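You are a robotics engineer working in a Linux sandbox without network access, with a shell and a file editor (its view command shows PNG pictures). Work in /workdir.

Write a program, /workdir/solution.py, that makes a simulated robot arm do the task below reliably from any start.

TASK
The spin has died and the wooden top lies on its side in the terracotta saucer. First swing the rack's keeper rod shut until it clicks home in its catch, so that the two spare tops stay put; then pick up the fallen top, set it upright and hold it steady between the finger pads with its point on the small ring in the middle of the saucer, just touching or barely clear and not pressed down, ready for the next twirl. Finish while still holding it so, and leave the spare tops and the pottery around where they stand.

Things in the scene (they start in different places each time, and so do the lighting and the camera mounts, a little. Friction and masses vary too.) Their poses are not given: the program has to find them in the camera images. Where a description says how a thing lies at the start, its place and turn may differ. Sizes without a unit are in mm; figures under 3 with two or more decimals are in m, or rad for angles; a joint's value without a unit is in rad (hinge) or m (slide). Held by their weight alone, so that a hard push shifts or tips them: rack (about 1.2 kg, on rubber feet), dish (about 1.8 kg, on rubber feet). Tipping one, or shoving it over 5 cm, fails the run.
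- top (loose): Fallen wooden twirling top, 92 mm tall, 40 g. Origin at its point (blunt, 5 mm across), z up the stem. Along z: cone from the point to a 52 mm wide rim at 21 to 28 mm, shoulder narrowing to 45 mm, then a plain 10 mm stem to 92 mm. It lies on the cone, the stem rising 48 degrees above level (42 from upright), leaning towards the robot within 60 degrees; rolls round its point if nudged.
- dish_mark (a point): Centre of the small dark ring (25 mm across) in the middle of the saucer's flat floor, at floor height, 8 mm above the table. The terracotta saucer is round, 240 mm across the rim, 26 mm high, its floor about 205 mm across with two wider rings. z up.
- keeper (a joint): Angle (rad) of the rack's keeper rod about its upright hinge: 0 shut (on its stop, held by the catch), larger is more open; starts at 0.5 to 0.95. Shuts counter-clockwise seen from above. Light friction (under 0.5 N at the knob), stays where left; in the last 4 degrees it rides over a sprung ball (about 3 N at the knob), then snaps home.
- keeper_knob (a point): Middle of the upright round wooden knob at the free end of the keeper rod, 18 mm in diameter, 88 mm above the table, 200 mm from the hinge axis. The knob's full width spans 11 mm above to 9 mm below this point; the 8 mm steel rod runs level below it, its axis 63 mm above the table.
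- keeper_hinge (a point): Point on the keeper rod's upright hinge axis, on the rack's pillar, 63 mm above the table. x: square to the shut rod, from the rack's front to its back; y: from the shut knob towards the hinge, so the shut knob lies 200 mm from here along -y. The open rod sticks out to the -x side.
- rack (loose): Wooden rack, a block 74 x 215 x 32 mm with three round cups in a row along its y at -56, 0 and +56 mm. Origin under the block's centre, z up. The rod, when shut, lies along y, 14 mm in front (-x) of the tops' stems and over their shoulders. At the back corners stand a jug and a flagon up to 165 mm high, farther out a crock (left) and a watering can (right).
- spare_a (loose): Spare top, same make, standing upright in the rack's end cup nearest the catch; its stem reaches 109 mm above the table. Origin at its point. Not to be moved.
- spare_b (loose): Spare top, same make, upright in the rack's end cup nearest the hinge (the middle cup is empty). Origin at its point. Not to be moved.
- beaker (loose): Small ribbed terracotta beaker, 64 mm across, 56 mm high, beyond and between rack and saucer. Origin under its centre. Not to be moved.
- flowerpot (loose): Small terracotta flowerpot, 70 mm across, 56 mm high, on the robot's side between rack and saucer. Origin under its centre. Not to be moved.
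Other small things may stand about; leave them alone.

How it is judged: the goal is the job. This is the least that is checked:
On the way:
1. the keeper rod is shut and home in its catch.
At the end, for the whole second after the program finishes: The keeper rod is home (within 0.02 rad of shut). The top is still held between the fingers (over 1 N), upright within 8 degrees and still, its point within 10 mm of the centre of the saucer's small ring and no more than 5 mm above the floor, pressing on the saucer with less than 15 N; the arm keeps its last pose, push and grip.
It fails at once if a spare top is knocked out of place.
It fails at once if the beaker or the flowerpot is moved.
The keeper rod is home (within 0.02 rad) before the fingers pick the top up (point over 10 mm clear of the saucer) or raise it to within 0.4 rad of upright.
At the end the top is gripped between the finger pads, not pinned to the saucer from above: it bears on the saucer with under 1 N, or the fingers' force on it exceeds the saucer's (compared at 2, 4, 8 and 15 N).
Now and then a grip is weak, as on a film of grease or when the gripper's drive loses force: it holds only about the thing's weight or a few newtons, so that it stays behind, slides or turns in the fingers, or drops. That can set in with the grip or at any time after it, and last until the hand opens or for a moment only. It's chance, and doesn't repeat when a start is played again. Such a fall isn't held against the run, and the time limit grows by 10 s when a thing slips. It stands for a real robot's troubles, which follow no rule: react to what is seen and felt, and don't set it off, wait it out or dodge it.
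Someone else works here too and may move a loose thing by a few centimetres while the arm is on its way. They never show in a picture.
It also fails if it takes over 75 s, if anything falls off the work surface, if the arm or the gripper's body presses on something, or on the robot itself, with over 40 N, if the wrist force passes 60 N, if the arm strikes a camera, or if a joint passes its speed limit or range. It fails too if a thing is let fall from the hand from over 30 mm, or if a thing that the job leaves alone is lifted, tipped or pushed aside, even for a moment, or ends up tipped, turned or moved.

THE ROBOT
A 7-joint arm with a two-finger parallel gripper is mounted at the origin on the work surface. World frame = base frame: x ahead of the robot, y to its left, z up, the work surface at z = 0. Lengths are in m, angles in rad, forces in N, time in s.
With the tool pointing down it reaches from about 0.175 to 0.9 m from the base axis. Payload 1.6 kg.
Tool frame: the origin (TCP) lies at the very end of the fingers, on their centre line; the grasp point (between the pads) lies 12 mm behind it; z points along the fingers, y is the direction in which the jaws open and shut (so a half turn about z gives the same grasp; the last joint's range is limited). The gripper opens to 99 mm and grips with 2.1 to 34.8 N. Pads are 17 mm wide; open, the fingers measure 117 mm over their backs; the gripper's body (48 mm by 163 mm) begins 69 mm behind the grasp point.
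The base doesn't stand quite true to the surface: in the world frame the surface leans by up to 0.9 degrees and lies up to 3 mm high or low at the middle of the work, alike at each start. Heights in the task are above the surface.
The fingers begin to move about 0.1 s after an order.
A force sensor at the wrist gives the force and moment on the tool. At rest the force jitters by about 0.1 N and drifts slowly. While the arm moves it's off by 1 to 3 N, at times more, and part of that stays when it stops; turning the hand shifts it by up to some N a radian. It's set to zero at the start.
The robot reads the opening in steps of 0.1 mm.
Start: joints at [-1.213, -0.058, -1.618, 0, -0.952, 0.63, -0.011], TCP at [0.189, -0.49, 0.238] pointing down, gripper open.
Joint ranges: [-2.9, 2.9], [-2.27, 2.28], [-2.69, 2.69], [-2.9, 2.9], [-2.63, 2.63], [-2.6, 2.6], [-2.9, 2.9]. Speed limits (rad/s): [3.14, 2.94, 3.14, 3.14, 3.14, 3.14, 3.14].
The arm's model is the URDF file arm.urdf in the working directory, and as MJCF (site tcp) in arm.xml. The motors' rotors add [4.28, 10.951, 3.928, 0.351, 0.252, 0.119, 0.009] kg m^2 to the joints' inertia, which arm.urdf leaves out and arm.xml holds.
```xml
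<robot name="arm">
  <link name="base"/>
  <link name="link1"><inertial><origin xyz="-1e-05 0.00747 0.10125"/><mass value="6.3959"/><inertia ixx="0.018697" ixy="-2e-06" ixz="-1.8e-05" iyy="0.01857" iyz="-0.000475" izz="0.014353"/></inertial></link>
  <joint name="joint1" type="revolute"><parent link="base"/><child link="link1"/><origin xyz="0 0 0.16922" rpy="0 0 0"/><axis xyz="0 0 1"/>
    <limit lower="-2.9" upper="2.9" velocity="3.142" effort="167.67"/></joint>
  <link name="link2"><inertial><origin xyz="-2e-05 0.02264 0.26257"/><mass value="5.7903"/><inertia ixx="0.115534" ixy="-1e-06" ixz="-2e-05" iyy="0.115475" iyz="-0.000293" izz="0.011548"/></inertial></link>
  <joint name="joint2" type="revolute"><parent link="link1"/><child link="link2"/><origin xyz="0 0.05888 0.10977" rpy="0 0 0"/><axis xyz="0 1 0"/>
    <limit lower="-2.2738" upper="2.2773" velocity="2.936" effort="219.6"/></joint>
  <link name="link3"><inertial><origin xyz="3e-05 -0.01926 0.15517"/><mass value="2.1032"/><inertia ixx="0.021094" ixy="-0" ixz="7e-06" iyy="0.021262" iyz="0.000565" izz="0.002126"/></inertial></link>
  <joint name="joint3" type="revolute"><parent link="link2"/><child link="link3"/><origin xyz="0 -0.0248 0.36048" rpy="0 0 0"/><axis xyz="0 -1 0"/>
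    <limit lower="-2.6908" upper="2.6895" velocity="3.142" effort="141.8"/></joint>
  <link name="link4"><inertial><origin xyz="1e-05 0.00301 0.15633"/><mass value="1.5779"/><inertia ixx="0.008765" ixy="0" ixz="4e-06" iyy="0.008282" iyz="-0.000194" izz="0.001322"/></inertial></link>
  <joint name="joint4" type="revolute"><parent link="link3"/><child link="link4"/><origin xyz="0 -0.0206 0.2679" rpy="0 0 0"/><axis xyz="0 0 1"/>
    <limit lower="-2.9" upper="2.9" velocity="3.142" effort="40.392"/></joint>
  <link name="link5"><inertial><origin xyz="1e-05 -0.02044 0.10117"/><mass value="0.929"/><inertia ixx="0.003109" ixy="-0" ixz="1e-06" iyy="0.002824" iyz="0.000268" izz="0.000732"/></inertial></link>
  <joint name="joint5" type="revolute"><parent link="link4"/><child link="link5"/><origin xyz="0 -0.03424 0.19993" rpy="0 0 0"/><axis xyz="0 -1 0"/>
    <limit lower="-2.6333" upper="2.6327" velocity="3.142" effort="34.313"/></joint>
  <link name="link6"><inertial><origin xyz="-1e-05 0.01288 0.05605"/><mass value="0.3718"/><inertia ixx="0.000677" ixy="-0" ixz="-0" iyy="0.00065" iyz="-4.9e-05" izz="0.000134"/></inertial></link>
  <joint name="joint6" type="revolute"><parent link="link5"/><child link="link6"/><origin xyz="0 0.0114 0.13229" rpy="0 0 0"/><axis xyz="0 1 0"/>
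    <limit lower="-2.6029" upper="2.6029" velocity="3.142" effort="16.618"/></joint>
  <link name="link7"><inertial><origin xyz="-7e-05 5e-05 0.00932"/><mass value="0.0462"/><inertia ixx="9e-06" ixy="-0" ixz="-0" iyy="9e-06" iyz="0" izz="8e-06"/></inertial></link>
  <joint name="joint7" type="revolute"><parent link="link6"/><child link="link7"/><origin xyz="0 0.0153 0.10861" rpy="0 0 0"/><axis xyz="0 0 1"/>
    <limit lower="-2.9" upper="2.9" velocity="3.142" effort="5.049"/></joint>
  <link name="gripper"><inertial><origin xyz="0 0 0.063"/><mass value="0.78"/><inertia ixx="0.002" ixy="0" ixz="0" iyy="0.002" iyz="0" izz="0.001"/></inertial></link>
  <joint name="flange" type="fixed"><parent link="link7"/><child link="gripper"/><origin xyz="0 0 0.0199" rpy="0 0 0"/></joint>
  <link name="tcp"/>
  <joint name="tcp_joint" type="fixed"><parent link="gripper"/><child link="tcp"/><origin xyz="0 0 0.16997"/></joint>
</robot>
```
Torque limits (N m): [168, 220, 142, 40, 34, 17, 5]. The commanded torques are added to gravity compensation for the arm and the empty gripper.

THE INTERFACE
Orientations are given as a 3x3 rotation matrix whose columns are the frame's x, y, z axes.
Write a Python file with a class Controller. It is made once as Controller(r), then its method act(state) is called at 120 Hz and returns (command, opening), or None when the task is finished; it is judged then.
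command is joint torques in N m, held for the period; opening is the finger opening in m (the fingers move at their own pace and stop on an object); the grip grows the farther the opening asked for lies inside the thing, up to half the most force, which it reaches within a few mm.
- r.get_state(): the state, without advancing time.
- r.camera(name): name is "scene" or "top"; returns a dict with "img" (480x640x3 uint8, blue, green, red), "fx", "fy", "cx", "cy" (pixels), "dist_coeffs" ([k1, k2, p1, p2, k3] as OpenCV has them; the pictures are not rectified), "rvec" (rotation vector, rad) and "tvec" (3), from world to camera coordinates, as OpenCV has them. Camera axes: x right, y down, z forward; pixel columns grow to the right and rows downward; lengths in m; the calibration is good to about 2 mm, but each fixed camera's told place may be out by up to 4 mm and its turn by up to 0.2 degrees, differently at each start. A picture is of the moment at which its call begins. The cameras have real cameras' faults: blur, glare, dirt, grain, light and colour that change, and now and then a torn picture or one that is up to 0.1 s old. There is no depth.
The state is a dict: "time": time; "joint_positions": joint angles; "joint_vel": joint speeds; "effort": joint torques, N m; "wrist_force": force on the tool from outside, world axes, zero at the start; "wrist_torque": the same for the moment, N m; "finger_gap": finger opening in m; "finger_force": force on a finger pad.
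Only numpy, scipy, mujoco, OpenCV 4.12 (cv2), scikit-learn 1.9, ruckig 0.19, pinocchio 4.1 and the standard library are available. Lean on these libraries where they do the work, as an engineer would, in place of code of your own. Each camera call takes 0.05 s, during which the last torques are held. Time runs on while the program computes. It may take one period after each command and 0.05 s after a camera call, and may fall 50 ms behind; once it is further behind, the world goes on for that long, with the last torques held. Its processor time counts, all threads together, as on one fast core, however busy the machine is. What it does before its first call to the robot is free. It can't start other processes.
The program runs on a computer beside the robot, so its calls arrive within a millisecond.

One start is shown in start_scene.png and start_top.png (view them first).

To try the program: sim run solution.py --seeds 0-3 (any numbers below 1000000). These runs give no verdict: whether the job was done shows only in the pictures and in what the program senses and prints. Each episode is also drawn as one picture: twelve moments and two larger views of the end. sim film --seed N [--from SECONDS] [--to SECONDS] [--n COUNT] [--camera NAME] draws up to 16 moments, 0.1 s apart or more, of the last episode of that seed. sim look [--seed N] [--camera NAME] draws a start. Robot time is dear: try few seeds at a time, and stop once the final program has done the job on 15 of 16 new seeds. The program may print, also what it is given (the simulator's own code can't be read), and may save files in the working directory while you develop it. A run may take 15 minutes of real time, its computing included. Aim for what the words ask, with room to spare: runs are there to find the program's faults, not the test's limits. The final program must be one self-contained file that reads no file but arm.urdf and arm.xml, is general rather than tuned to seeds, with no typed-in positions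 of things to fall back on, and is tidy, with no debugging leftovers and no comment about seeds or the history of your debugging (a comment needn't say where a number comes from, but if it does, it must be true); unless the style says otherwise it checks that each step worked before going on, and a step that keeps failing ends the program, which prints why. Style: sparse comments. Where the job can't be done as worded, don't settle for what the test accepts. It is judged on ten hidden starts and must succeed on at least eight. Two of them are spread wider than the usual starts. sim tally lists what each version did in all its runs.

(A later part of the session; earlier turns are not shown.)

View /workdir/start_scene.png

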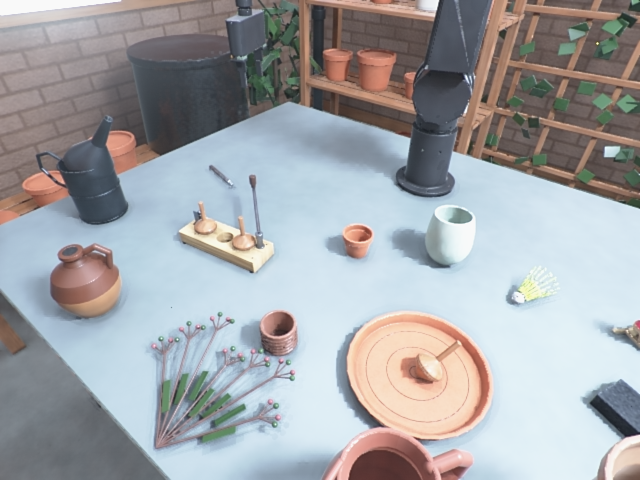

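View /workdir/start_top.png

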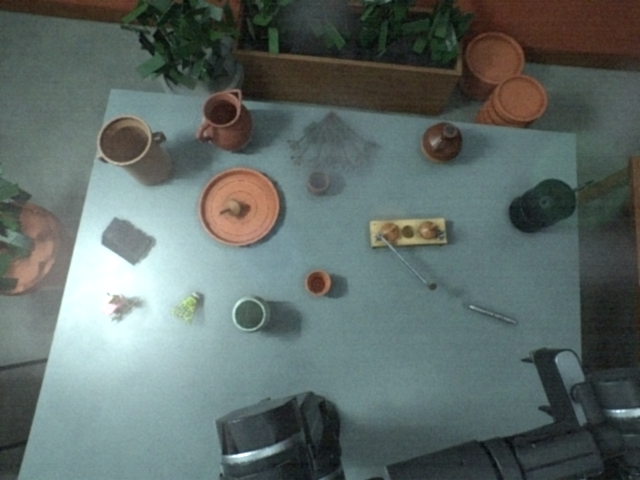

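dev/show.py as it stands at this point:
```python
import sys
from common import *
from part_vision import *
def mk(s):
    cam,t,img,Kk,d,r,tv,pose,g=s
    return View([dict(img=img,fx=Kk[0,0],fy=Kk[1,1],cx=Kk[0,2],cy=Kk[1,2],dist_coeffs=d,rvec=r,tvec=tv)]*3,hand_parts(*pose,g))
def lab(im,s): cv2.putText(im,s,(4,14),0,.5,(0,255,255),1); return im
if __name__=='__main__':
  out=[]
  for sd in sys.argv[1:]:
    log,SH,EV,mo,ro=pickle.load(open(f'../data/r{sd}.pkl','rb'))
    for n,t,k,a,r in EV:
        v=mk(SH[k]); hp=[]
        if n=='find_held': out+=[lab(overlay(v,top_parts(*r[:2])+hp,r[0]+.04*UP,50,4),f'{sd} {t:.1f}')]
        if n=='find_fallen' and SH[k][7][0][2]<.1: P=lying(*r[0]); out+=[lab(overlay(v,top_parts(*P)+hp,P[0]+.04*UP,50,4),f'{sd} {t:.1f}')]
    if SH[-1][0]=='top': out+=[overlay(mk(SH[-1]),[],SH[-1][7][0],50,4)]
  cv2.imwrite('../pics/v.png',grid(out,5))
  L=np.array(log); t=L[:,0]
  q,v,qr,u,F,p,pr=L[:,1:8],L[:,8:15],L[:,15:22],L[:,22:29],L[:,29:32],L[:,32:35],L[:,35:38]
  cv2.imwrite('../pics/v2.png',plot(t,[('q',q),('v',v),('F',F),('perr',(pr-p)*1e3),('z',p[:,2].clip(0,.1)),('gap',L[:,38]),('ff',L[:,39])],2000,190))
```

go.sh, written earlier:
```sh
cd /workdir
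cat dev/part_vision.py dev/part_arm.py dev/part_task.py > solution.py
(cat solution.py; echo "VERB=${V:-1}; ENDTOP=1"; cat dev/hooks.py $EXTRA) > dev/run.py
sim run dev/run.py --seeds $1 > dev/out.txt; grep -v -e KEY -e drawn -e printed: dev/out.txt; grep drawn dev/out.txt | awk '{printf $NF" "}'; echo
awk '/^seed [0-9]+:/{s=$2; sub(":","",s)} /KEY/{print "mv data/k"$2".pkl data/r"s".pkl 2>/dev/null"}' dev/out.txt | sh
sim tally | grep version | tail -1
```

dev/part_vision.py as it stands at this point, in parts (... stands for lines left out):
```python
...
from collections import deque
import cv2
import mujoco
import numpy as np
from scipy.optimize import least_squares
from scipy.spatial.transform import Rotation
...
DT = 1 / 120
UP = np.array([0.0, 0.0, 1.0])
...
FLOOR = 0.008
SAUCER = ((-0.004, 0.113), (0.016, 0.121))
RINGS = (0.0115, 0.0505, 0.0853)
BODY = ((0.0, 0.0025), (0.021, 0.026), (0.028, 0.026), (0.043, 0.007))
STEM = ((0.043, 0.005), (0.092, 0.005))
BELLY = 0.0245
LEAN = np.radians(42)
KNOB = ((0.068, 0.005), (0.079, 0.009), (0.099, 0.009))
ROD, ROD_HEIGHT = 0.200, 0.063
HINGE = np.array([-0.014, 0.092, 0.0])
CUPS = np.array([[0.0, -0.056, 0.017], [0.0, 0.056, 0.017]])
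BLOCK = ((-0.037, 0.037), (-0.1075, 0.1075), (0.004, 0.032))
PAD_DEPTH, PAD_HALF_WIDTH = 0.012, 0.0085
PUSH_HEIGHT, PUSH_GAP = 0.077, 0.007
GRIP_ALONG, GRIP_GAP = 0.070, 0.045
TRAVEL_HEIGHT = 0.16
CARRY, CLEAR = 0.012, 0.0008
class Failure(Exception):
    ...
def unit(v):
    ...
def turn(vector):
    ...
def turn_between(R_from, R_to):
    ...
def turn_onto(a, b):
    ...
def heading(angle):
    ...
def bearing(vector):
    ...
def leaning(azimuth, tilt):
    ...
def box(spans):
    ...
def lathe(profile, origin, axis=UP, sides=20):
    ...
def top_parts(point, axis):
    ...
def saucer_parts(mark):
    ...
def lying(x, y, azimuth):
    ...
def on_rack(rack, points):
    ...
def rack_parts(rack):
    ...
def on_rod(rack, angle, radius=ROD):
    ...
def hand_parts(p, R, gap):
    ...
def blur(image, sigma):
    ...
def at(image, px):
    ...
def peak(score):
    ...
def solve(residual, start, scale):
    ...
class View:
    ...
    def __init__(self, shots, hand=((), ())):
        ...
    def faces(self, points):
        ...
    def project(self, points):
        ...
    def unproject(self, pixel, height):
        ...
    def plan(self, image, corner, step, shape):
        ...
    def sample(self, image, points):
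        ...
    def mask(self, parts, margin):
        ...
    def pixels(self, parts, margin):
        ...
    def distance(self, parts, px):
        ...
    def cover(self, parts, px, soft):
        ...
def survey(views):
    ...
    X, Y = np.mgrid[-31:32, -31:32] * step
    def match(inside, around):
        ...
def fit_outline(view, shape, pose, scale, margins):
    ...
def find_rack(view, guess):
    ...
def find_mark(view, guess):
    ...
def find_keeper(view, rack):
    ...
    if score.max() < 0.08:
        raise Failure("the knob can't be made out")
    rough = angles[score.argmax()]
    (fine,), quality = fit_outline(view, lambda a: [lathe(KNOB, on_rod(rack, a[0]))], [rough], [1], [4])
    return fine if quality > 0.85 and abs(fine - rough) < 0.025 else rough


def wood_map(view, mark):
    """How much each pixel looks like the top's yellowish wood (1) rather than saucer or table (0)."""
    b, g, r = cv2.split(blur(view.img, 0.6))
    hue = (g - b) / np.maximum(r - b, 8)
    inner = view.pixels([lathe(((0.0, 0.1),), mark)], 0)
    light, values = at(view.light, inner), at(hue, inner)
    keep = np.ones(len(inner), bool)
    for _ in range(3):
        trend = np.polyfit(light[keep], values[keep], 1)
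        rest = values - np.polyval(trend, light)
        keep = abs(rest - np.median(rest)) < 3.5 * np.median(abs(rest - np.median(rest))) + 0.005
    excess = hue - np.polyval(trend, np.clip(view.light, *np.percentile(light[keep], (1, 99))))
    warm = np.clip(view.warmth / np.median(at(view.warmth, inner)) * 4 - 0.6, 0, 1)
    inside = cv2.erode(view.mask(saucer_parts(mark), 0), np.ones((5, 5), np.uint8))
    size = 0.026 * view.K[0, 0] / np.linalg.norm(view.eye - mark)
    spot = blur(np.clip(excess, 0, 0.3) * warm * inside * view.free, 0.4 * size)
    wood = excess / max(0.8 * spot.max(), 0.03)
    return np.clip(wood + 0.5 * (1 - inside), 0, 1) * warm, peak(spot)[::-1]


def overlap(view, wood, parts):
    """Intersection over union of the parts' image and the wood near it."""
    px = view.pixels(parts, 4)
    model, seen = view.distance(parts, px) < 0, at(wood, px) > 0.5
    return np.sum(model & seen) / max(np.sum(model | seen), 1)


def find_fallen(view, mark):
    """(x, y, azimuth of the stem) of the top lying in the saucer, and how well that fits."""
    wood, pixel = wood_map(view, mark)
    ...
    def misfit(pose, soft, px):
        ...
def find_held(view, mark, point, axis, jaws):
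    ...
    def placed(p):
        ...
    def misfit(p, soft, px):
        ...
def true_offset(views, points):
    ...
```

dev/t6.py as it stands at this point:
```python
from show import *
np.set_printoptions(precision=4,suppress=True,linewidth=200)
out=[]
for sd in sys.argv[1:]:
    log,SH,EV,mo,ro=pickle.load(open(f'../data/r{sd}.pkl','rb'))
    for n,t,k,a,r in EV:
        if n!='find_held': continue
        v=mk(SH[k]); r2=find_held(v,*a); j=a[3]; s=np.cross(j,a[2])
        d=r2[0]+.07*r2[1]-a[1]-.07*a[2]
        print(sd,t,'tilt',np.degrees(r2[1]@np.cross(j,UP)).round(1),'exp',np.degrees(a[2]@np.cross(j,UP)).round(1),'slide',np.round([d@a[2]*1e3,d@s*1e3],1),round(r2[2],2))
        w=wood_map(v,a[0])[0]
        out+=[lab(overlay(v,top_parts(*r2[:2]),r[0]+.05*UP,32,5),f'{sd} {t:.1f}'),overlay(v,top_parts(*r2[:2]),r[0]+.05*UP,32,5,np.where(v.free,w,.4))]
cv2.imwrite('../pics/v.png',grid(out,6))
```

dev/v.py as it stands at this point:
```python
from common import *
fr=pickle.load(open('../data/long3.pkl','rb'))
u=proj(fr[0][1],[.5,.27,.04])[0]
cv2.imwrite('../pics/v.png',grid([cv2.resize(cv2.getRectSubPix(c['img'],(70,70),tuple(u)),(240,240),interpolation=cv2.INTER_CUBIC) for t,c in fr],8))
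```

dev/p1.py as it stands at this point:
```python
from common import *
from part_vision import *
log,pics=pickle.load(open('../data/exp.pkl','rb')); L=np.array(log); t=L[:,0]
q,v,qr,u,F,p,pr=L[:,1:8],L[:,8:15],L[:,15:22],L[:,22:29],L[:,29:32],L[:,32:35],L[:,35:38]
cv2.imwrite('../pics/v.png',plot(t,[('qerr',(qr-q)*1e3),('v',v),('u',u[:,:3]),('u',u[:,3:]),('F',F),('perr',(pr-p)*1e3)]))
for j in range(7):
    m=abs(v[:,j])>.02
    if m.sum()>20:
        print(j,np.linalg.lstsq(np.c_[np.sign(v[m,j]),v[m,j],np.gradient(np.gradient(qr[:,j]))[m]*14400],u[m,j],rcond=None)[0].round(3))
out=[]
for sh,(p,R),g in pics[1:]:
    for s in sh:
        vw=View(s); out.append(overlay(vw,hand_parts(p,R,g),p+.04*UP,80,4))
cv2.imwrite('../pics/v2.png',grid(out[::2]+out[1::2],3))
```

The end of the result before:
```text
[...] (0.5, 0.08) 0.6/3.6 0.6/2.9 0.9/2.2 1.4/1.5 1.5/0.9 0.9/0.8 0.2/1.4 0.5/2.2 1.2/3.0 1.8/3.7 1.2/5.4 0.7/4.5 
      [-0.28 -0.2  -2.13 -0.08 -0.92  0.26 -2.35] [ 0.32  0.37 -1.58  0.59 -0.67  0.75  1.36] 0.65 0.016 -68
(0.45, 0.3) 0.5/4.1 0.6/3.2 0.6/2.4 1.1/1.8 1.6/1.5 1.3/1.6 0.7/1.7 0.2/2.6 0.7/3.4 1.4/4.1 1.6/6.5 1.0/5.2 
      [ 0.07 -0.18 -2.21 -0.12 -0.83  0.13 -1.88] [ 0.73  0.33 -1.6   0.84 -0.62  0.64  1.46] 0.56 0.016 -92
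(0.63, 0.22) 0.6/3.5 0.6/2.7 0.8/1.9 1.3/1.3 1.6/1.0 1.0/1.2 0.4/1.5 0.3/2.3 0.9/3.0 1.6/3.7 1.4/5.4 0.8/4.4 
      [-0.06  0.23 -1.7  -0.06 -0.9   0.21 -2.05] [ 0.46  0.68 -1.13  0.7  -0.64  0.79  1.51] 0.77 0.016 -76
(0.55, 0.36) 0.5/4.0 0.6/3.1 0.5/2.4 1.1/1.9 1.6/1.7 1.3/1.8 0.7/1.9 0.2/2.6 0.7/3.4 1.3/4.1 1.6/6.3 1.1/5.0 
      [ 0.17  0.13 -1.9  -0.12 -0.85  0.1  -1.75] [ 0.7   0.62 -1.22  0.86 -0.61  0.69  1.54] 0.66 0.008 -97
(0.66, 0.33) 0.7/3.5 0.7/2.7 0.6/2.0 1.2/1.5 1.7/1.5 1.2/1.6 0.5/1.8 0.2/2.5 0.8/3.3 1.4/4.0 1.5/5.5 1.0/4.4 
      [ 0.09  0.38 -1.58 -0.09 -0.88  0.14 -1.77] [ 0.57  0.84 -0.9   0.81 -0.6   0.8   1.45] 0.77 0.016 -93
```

```bash
cd /workdir; sh dev/go.sh 0,4,5,16; cd dev; python3 t6.py 0 4 5 16
```

View /workdir/pics/v.png

```text
seed 0: ran (29.94 s, 0.22 s of it while the program computed)
  peaks (forces smoothed over 0.04 s; joint_speed as a share of its limit): {'wrist_N': 3.44, 'joint_speed': 0.46}
       0.6 find_keeper 0.6840761332902319
       4.1 find_keeper 0.6870401242086188
       5.4 find_keeper 0.6830670634087703
       7.9 find_keeper 0.13400315721460068
       12.6 find_keeper 0.0076162370770952075
       14.2 find_fallen (array([ 0.456 , -0.0735,  3.3019]), np.float64(0.8111380145278451))
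       14.6 find_fallen (array([ 0.4561, -0.0726,  3.3144]), np.float64(0.8703241895261845))
       15.7 find_fallen (array([ 0.4559, -0.0729,  3.3063]), np.float64(0.8261964735516373))
       17.1 find_fallen (array([ 0.4554, -0.0732,  3.3119]), np.float64(0.7953964194373402))
       21.7 find_held (array([ 0.483 , -0.1068,  0.0191]), array([ 0.012 , -0.0212,  0.9997]), np.float64(0.9327731092436975))
       24.7 find_held (array([ 0.4865, -0.1121,  0.0104]), array([-0.0267,  0.047 ,  0.9985]), np.float64(0.8403141361256544))
       27.9 find_held (array([ 0.4855, -0.107 ,  0.0103]), array([ 0.0165, -0.0358,  0.9992]), np.float64(0.9215116279069767))
    Done: the top leans 2.3 degrees, its point 2.5 mm from the ring's centre.
seed 4: ran (46.99 s, 0.42 s of it while the program computed)
  peaks (forces smoothed over 0.04 s; joint_speed as a share of its limit): {'wrist_N': 3.17, 'joint_speed': 0.54}
       0.6 find_keeper 0.7704500673484267
       4.2 find_keeper 0.7732579456053494
       5.5 find_keeper 0.7719765935476172
       8.2 find_keeper 0.15406875072821194
       13.3 find_keeper 0.009757467779053924
       15.1 find_fallen (array([ 0.5742, -0.1575,  2.3944]), np.float64(0.9066339066339066))
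       15.5 find_fallen (array([ 0.5743, -0.1574,  2.3951]), np.float64(0.9264705882352942))
       16.7 find_fallen (array([ 0.5746, -0.1572,  2.4059]), np.float64(0.927007299270073))
       18.2 find_fallen (array([ 0.5749, -0.1575,  2.4012]), np.float64(0.9141104294478528))
    20.1 s: the grip has failed; trying again.
       23.0 find_fallen (array([ 0.569 , -0.1573,  2.3752]), np.float64(0.883495145631068))
       23.4 find_fallen (array([ 0.569 , -0.1574,  2.3701]), np.float64(0.8961352657004831))
       24.6 find_fallen (array([ 0.5692, -0.1569,  2.3914]), np.float64(0.8859223300970874))
       26.0 find_fallen (array([ 0.5691, -0.1581,  2.3222]), np.float64(0.9093655589123867))
    27.8 s: the stem is not firmly between the pads; trying again.
       30.2 find_fallen (array([ 0.5666, -0.1599,  2.3465]), np.float64(0.8953771289537713))
       30.6 find_fallen (array([ 0.5667, -0.1598,  2.3457]), np.float64(0.9174757281553398))
       31.7 find_fallen (array([ 0.5671, -0.1595,  2.3669]), np.float64(0.8816425120772947))
       33.2 find_fallen (array([ 0.5673, -0.1605,  2.317 ]), np.float64(0.9033232628398792))
       38.9 find_held (array([ 0.5816, -0.1853,  0.0205]), array([ 0.0268, -0.0669,  0.9974]), np.float64(0.915929203539823))
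       41.8 find_held (array([ 0.5865, -0.1962,  0.0116]), array([-0.0381,  0.0889,  0.9953]), np.float64(0.9081632653061225))
       45.0 find_held (array([ 0.5862, -0.1879,  0.0128]), array([ 0.0126, -0.0352,  0.9993]), np.float64(0.9347826086956522))
    Done: the top leans 2.1 degrees, its point 1.9 mm from the ring's centre.
seed 5: ran (25.97 s, 0.28 s of it while the program computed)
  peaks (forces smoothed over 0.04 s; joint_speed as a share of its limit): {'wrist_N': 3.17, 'joint_speed': 0.49}
       0.6 find_keeper 0.5226197603367687
       2.7 find_keeper 0.5220533778974168
       4.0 find_keeper 0.5236324684573669
       6.1 find_keeper 0.12241976253876585
       10.8 find_keeper -0.0008438166331684913
       12.9 find_fallen (array([0.5751, 0.0913, 3.7953]), np.float64(0.9082217973231358))
       13.3 find_fallen (array([0.5746, 0.0897, 3.7775]), np.float64(0.872093023255814))
       14.4 find_fallen (array([0.5747, 0.0907, 3.7945]), np.float64(0.8968105065666041))
       16.0 find_fallen (array([0.5747, 0.0904, 3.785 ]), np.float64(0.8612167300380228))
       20.6 find_held (array([0.5445, 0.0942, 0.0183]), array([-0.0153,  0.0413,  0.999 ]), np.float64(0.8820224719101124))
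       24.0 find_held (array([0.542 , 0.1025, 0.0085]), array([ 0.0115, -0.0341,  0.9994]), np.float64(0.8757062146892656))
    Done: the top leans 2.1 degrees, its point 1.3 mm from the ring's centre.
seed 16: ran (72.68 s, 1.96 s of it while the program computed)
  peaks (forces smoothed over 0.04 s; joint_speed as a share of its limit): {'wrist_N': 3.22, 'joint_speed': 0.58}
       0.6 find_keeper 0.6145262851047749
       2.7 find_keeper 0.614826532656437
       4.0 find_keeper 0.6155765477129348
       6.4 find_keeper 0.1449071993416589
       11.5 find_keeper -2.7755575615628914e-17
       13.8 find_fallen (array([0.5868, 0.2043, 3.2247]), np.float64(0.9075757575757576))
       14.2 find_fallen (array([0.5867, 0.2045, 3.2273]), np.float64(0.9049773755656109))
       15.4 find_fallen (array([0.5868, 0.2044, 3.2258]), np.float64(0.91350531107739))
       16.9 find_fallen (array([0.5868, 0.2041, 3.208 ]), np.float64(0.8851251840942562))
       21.3 find_held (array([0.5626, 0.1625, 0.0154]), array([ 0.0209, -0.0584,  0.9981]), np.float64(0.6814159292035398))
       25.2 find_held (array([0.5618, 0.1664, 0.0051]), array([ 0.0654, -0.1965,  0.9783]), np.float64(0.7005758157389635))
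    25.2 s: the top has slipped in the fingers; trying again.
       30.7 find_fallen (array([0.5664, 0.1679, 2.0675]), np.float64(0.8629032258064516))
       31.1 find_fallen (array([0.5666, 0.168 , 2.0685]), np.float64(0.8762214983713354))
       33.2 find_fallen (array([0.5671, 0.1683, 2.0848]), np.float64(0.8573743922204214))
       34.8 find_fallen (array([0.5767, 0.1897, 3.3259]), np.float64(0.8538283062645011))
    34.8 s: the top has moved; trying again.
       38.0 find_fallen (array([0.5665, 0.168 , 2.0726]), np.float64(0.8624))
       38.4 find_fallen (array([0.5662, 0.1678, 2.0618]), np.float64(0.8573743922204214))
       40.5 find_fallen (array([0.5668, 0.1682, 2.0738]), np.float64(0.8389694041867954))
       42.1 find_fallen (array([0.5769, 0.1898, 3.3251]), np.float64(0.8425925925925926))
    42.1 s: the top has moved; trying again.
       45.2 find_fallen (array([0.5668, 0.1681, 2.0766]), np.float64(0.866231647634584))
       45.6 find_fallen (array([0.567 , 0.1682, 2.081 ]), np.float64(0.8673139158576052))
       47.7 find_fallen (array([0.567 , 0.1684, 2.0848]), np.float64(0.8511326860841424))
       49.3 find_fallen (array([0.5769, 0.1885, 3.2333]), np.float64(0.8644859813084113))
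    49.3 s: the top has moved; trying again.
       52.4 find_fallen (array([0.5663, 0.1679, 2.0636]), np.float64(0.86084142394822))
       52.8 find_fallen (array([0.5668, 0.1682, 2.0751]), np.float64(0.8497576736672051))
       54.9 find_fallen (array([0.5667, 0.1682, 2.0733]), np.float64(0.840064620355412))
       56.5 find_fallen (array([0.5771, 0.1871, 3.1615]), np.float64(0.8382687927107062))
    56.5 s: the top has moved; trying again.
       59.6 find_fallen (array([0.5664, 0.1677, 2.0632]), np.float64(0.8717532467532467))
       60.1 find_fallen (array([0.5664, 0.1677, 2.0658]), np.float64(0.8689320388349514))
       62.2 find_fallen (array([0.5671, 0.1683, 2.0806]), np.float64(0.8520900321543409))
       63.8 find_fallen (array([0.5777, 0.1881, 3.2626]), np.float64(0.8253275109170306))
    63.8 s: the top has moved; trying again.
       66.9 find_fallen (array([0.5662, 0.1679, 2.0652]), np.float64(0.8596774193548387))
       67.4 find_fallen (array([0.5665, 0.1679, 2.07  ]), np.float64(0.8631921824104235))
       69.5 find_fallen (array([0.5669, 0.1681, 2.076 ]), np.float64(0.86084142394822))
       71.1 find_fallen (array([0.5763, 0.1903, 3.3419]), np.float64(0.8663484486873508))
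    Giving up: the top has moved.
4 run
/workdir/pics/film_28_0.png /workdir/pics/film_28_4.png /workdir/pics/film_28_5.png /workdir/pics/film_28_16.png 
version 6, dev/run.py: 4 runs, on seeds 0,4-5,16; peak wrist force 3 N, highest fall 2 mm, largest shift of a thing to be left alone 0 mm
0 21.675 tilt -1.5 exp -0.0 slide [-1.   2.8] 0.94
0 24.6917 tilt 2.8 exp -0.0 slide [-1.5  1.5] 0.84
0 27.9333 tilt -2.3 exp -0.0 slide [-0.1 -0.3] 0.93
4 38.9167 tilt -4.0 exp -0.0 slide [0.3 4.7] 0.92
4 41.7667 tilt 5.4 exp -0.0 slide [-1.6  2.9] 0.91
4 44.9833 tilt -2.1 exp -0.0 slide [ 1.  -0.3] 0.93
5 20.5833 tilt -2.6 exp -0.0 slide [-1.7  4.4] 0.88
5 23.9583 tilt 2.1 exp -0.0 slide [-0.8  1.2] 0.87
16 21.275 tilt 3.5 exp -0.0 slide [-4.8  3.1] 0.68
16 25.2167 tilt 11.0 exp -0.0 slide [-2.5  8.7] 0.69
```

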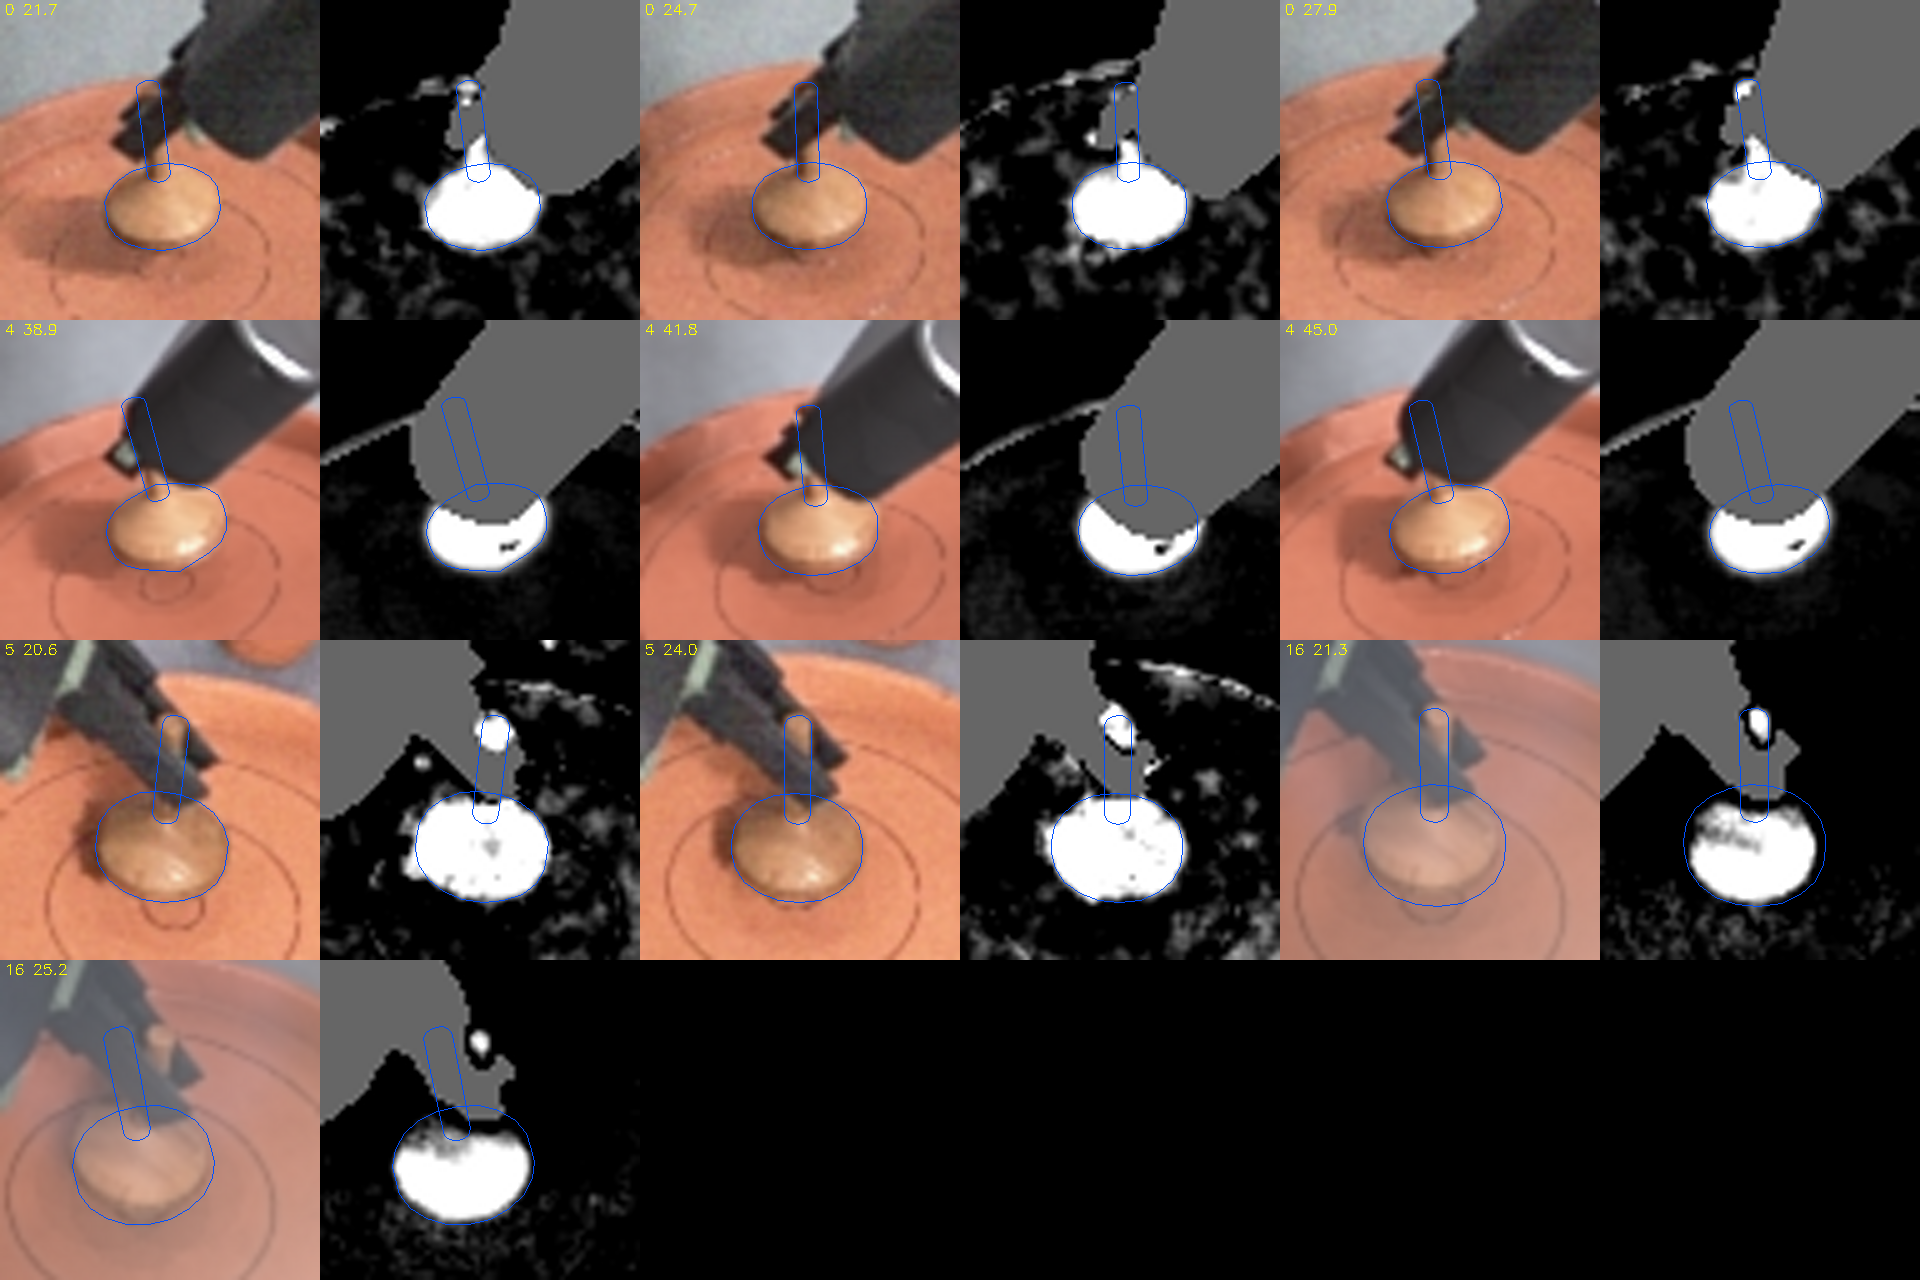

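```bash
cd /workdir; python3 - <<'E'
v=open('dev/part_vision.py').read()
open('dev/old_vision.py','w').write(v)
a=v.index('def wood_map'); b=v.index('def overlap')
v=v[:a]+'''def wood_map(view, mark):
    """How much each pixel looks like the top's yellowish wood (1) rather than saucer or table (0), and its belly's pixel."""
    b, g, r = cv2.split(blur(view.img, 0.6))
    inner = view.pixels([lathe(((0.0, 0.1),), mark)], 0)
    colour, usual = r - b, np.median(at(r - b, inner))
    yellow = g - b - colour * np.median(at(g - b, inner)) / usual
    rows, columns = np.indices(r.shape, np.float32)
    u, v = (columns - inner[:, 0].mean()) / 50, (rows - inner[:, 1].mean()) / 50
    terms = [np.ones_like(r), g / 100, u, v, u * u, u * v, v * v]
    A, values = np.column_stack([at(term, inner) for term in terms]), at(yellow, inner)
    rest = values
    for _ in range(3):
        keep = abs(rest - np.median(rest)) < 3.5 * np.median(abs(rest - np.median(rest))) + 0.5
        trend = np.linalg.lstsq(A[keep], values[keep], rcond=None)[0]
        rest = values - A @ trend
    excess = (yellow - sum(k * term for k, term in zip(trend, terms))) / np.maximum(colour, 0.5 * usual)
    warm = np.clip(5 * colour / usual - 0.5, 0, 1)
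    inside = cv2.erode(view.mask(saucer_parts(mark), 0), np.ones((5, 5), np.uint8))
    size = BODY[1][1] * view.K[0, 0] / np.linalg.norm(view.eye - mark)
    spot = blur(np.clip(excess, 0, 0.3) * warm * inside * view.free, 0.4 * size)
    wood = excess / max(0.8 * spot.max(), 0.03)
    return np.clip(wood + 0.5 * (1 - inside), 0, 1) * warm, peak(spot)[::-1]


'''+v[b:]
open('dev/part_vision.py','w').write(v)
E
cd dev; cat > t8.py <<'E'
from show import *
import old_vision as O, time
np.set_printoptions(precision=4,suppress=True,linewidth=200)
out=[]
def both(v,m,c):
    out.extend([overlay(v,[],c,32,3),overlay(v,[],c,32,3,np.where(v.free,O.wood_map(v,m)[0],.4)),overlay(v,[],c,32,3,np.where(v.free,wood_map(v,m)[0],.4))])
for i in range(20):
    d=load(i); v=View([d['scene'][-1]]*3); m=find_mark(v,survey([v])[0])
    a=O.find_fallen(v,m); t0=time.process_time(); b=find_fallen(v,m); print(i,round(a[1],2),round(b[1],2),(b[0]-a[0])*[1e3,1e3,57],round(time.process_time()-t0,3))
    P=lying(*b[0]); both(v,m,P[0]+.04*P[1])
for sd in (0,4,5,16):
    log,SH,EV,mo,ro=pickle.load(open(f'../data/r{sd}.pkl','rb'))
    for n,t,k,a,r in [e for e in EV if e[0]=='find_held'][:2]: both(mk(SH[k]),a[0],r[0]+.04*UP)
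cv2.imwrite('../pics/v.png',grid(out,12))
L=np.array(pickle.load(open('../data/r4.pkl','rb'))[0]); L=L[(L[:,0]>18)&(L[:,0]<38)]
cv2.imwrite('../pics/v2.png',plot(L[:,0],[('gap',L[:,38].clip(0,.02)),('ff',L[:,39]),('z',L[:,34])]))
E
OMP_NUM_THREADS=1 python3 t8.py
```

View /workdir/pics/v.png

View /workdir/pics/v2.png

```text
0 0.77 0.76 [ 1.4971 -0.4891 -1.5715] 0.074
1 0.94 0.94 [-0.1521 -0.0352 -0.0751] 0.081
2 0.92 0.92 [ 0.008  -0.0652 -0.0337] 0.068
3 0.83 0.81 [ 2.3847 -1.6704 -2.7823] 0.069
4 0.88 0.88 [0.1079 0.0792 0.0436] 0.067
5 0.84 0.83 [ 0.7204 -0.6733 -0.6797] 0.067
6 0.75 0.7 [-0.4258 -1.8584 -1.4485] 0.063
7 0.86 0.86 [ 0.5939 -0.5983 -0.758 ] 0.072
8 0.91 0.8 [ 2.1742 -0.8531 -1.8537] 0.068
9 0.82 0.88 [ 0.2932 -0.3213 -0.2485] 0.077
10 0.94 0.94 [-0.0968 -0.1897 -0.2754] 0.068
11 0.9 0.85 [-0.3304 -0.6043 -0.2145] 0.051
12 0.94 0.92 [-0.6501 -0.8683 -1.12  ] 0.097
13 0.92 0.91 [ 0.3861 -0.4582 -0.584 ] 0.068
14 0.85 0.78 [ 1.7336 -0.6021 -1.6177] 0.058
15 0.9 0.91 [0.1554 0.1113 0.1098] 0.067
16 0.89 0.92 [-0.9207  0.3161  0.6901] 0.062
17 0.82 0.86 [3.238  2.2862 2.3808] 0.066
18 0.93 0.95 [ 0.3066 -0.3143 -0.4102] 0.067
19 0.8 0.74 [ 2.0289 -2.5664 -3.8582] 0.071
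```

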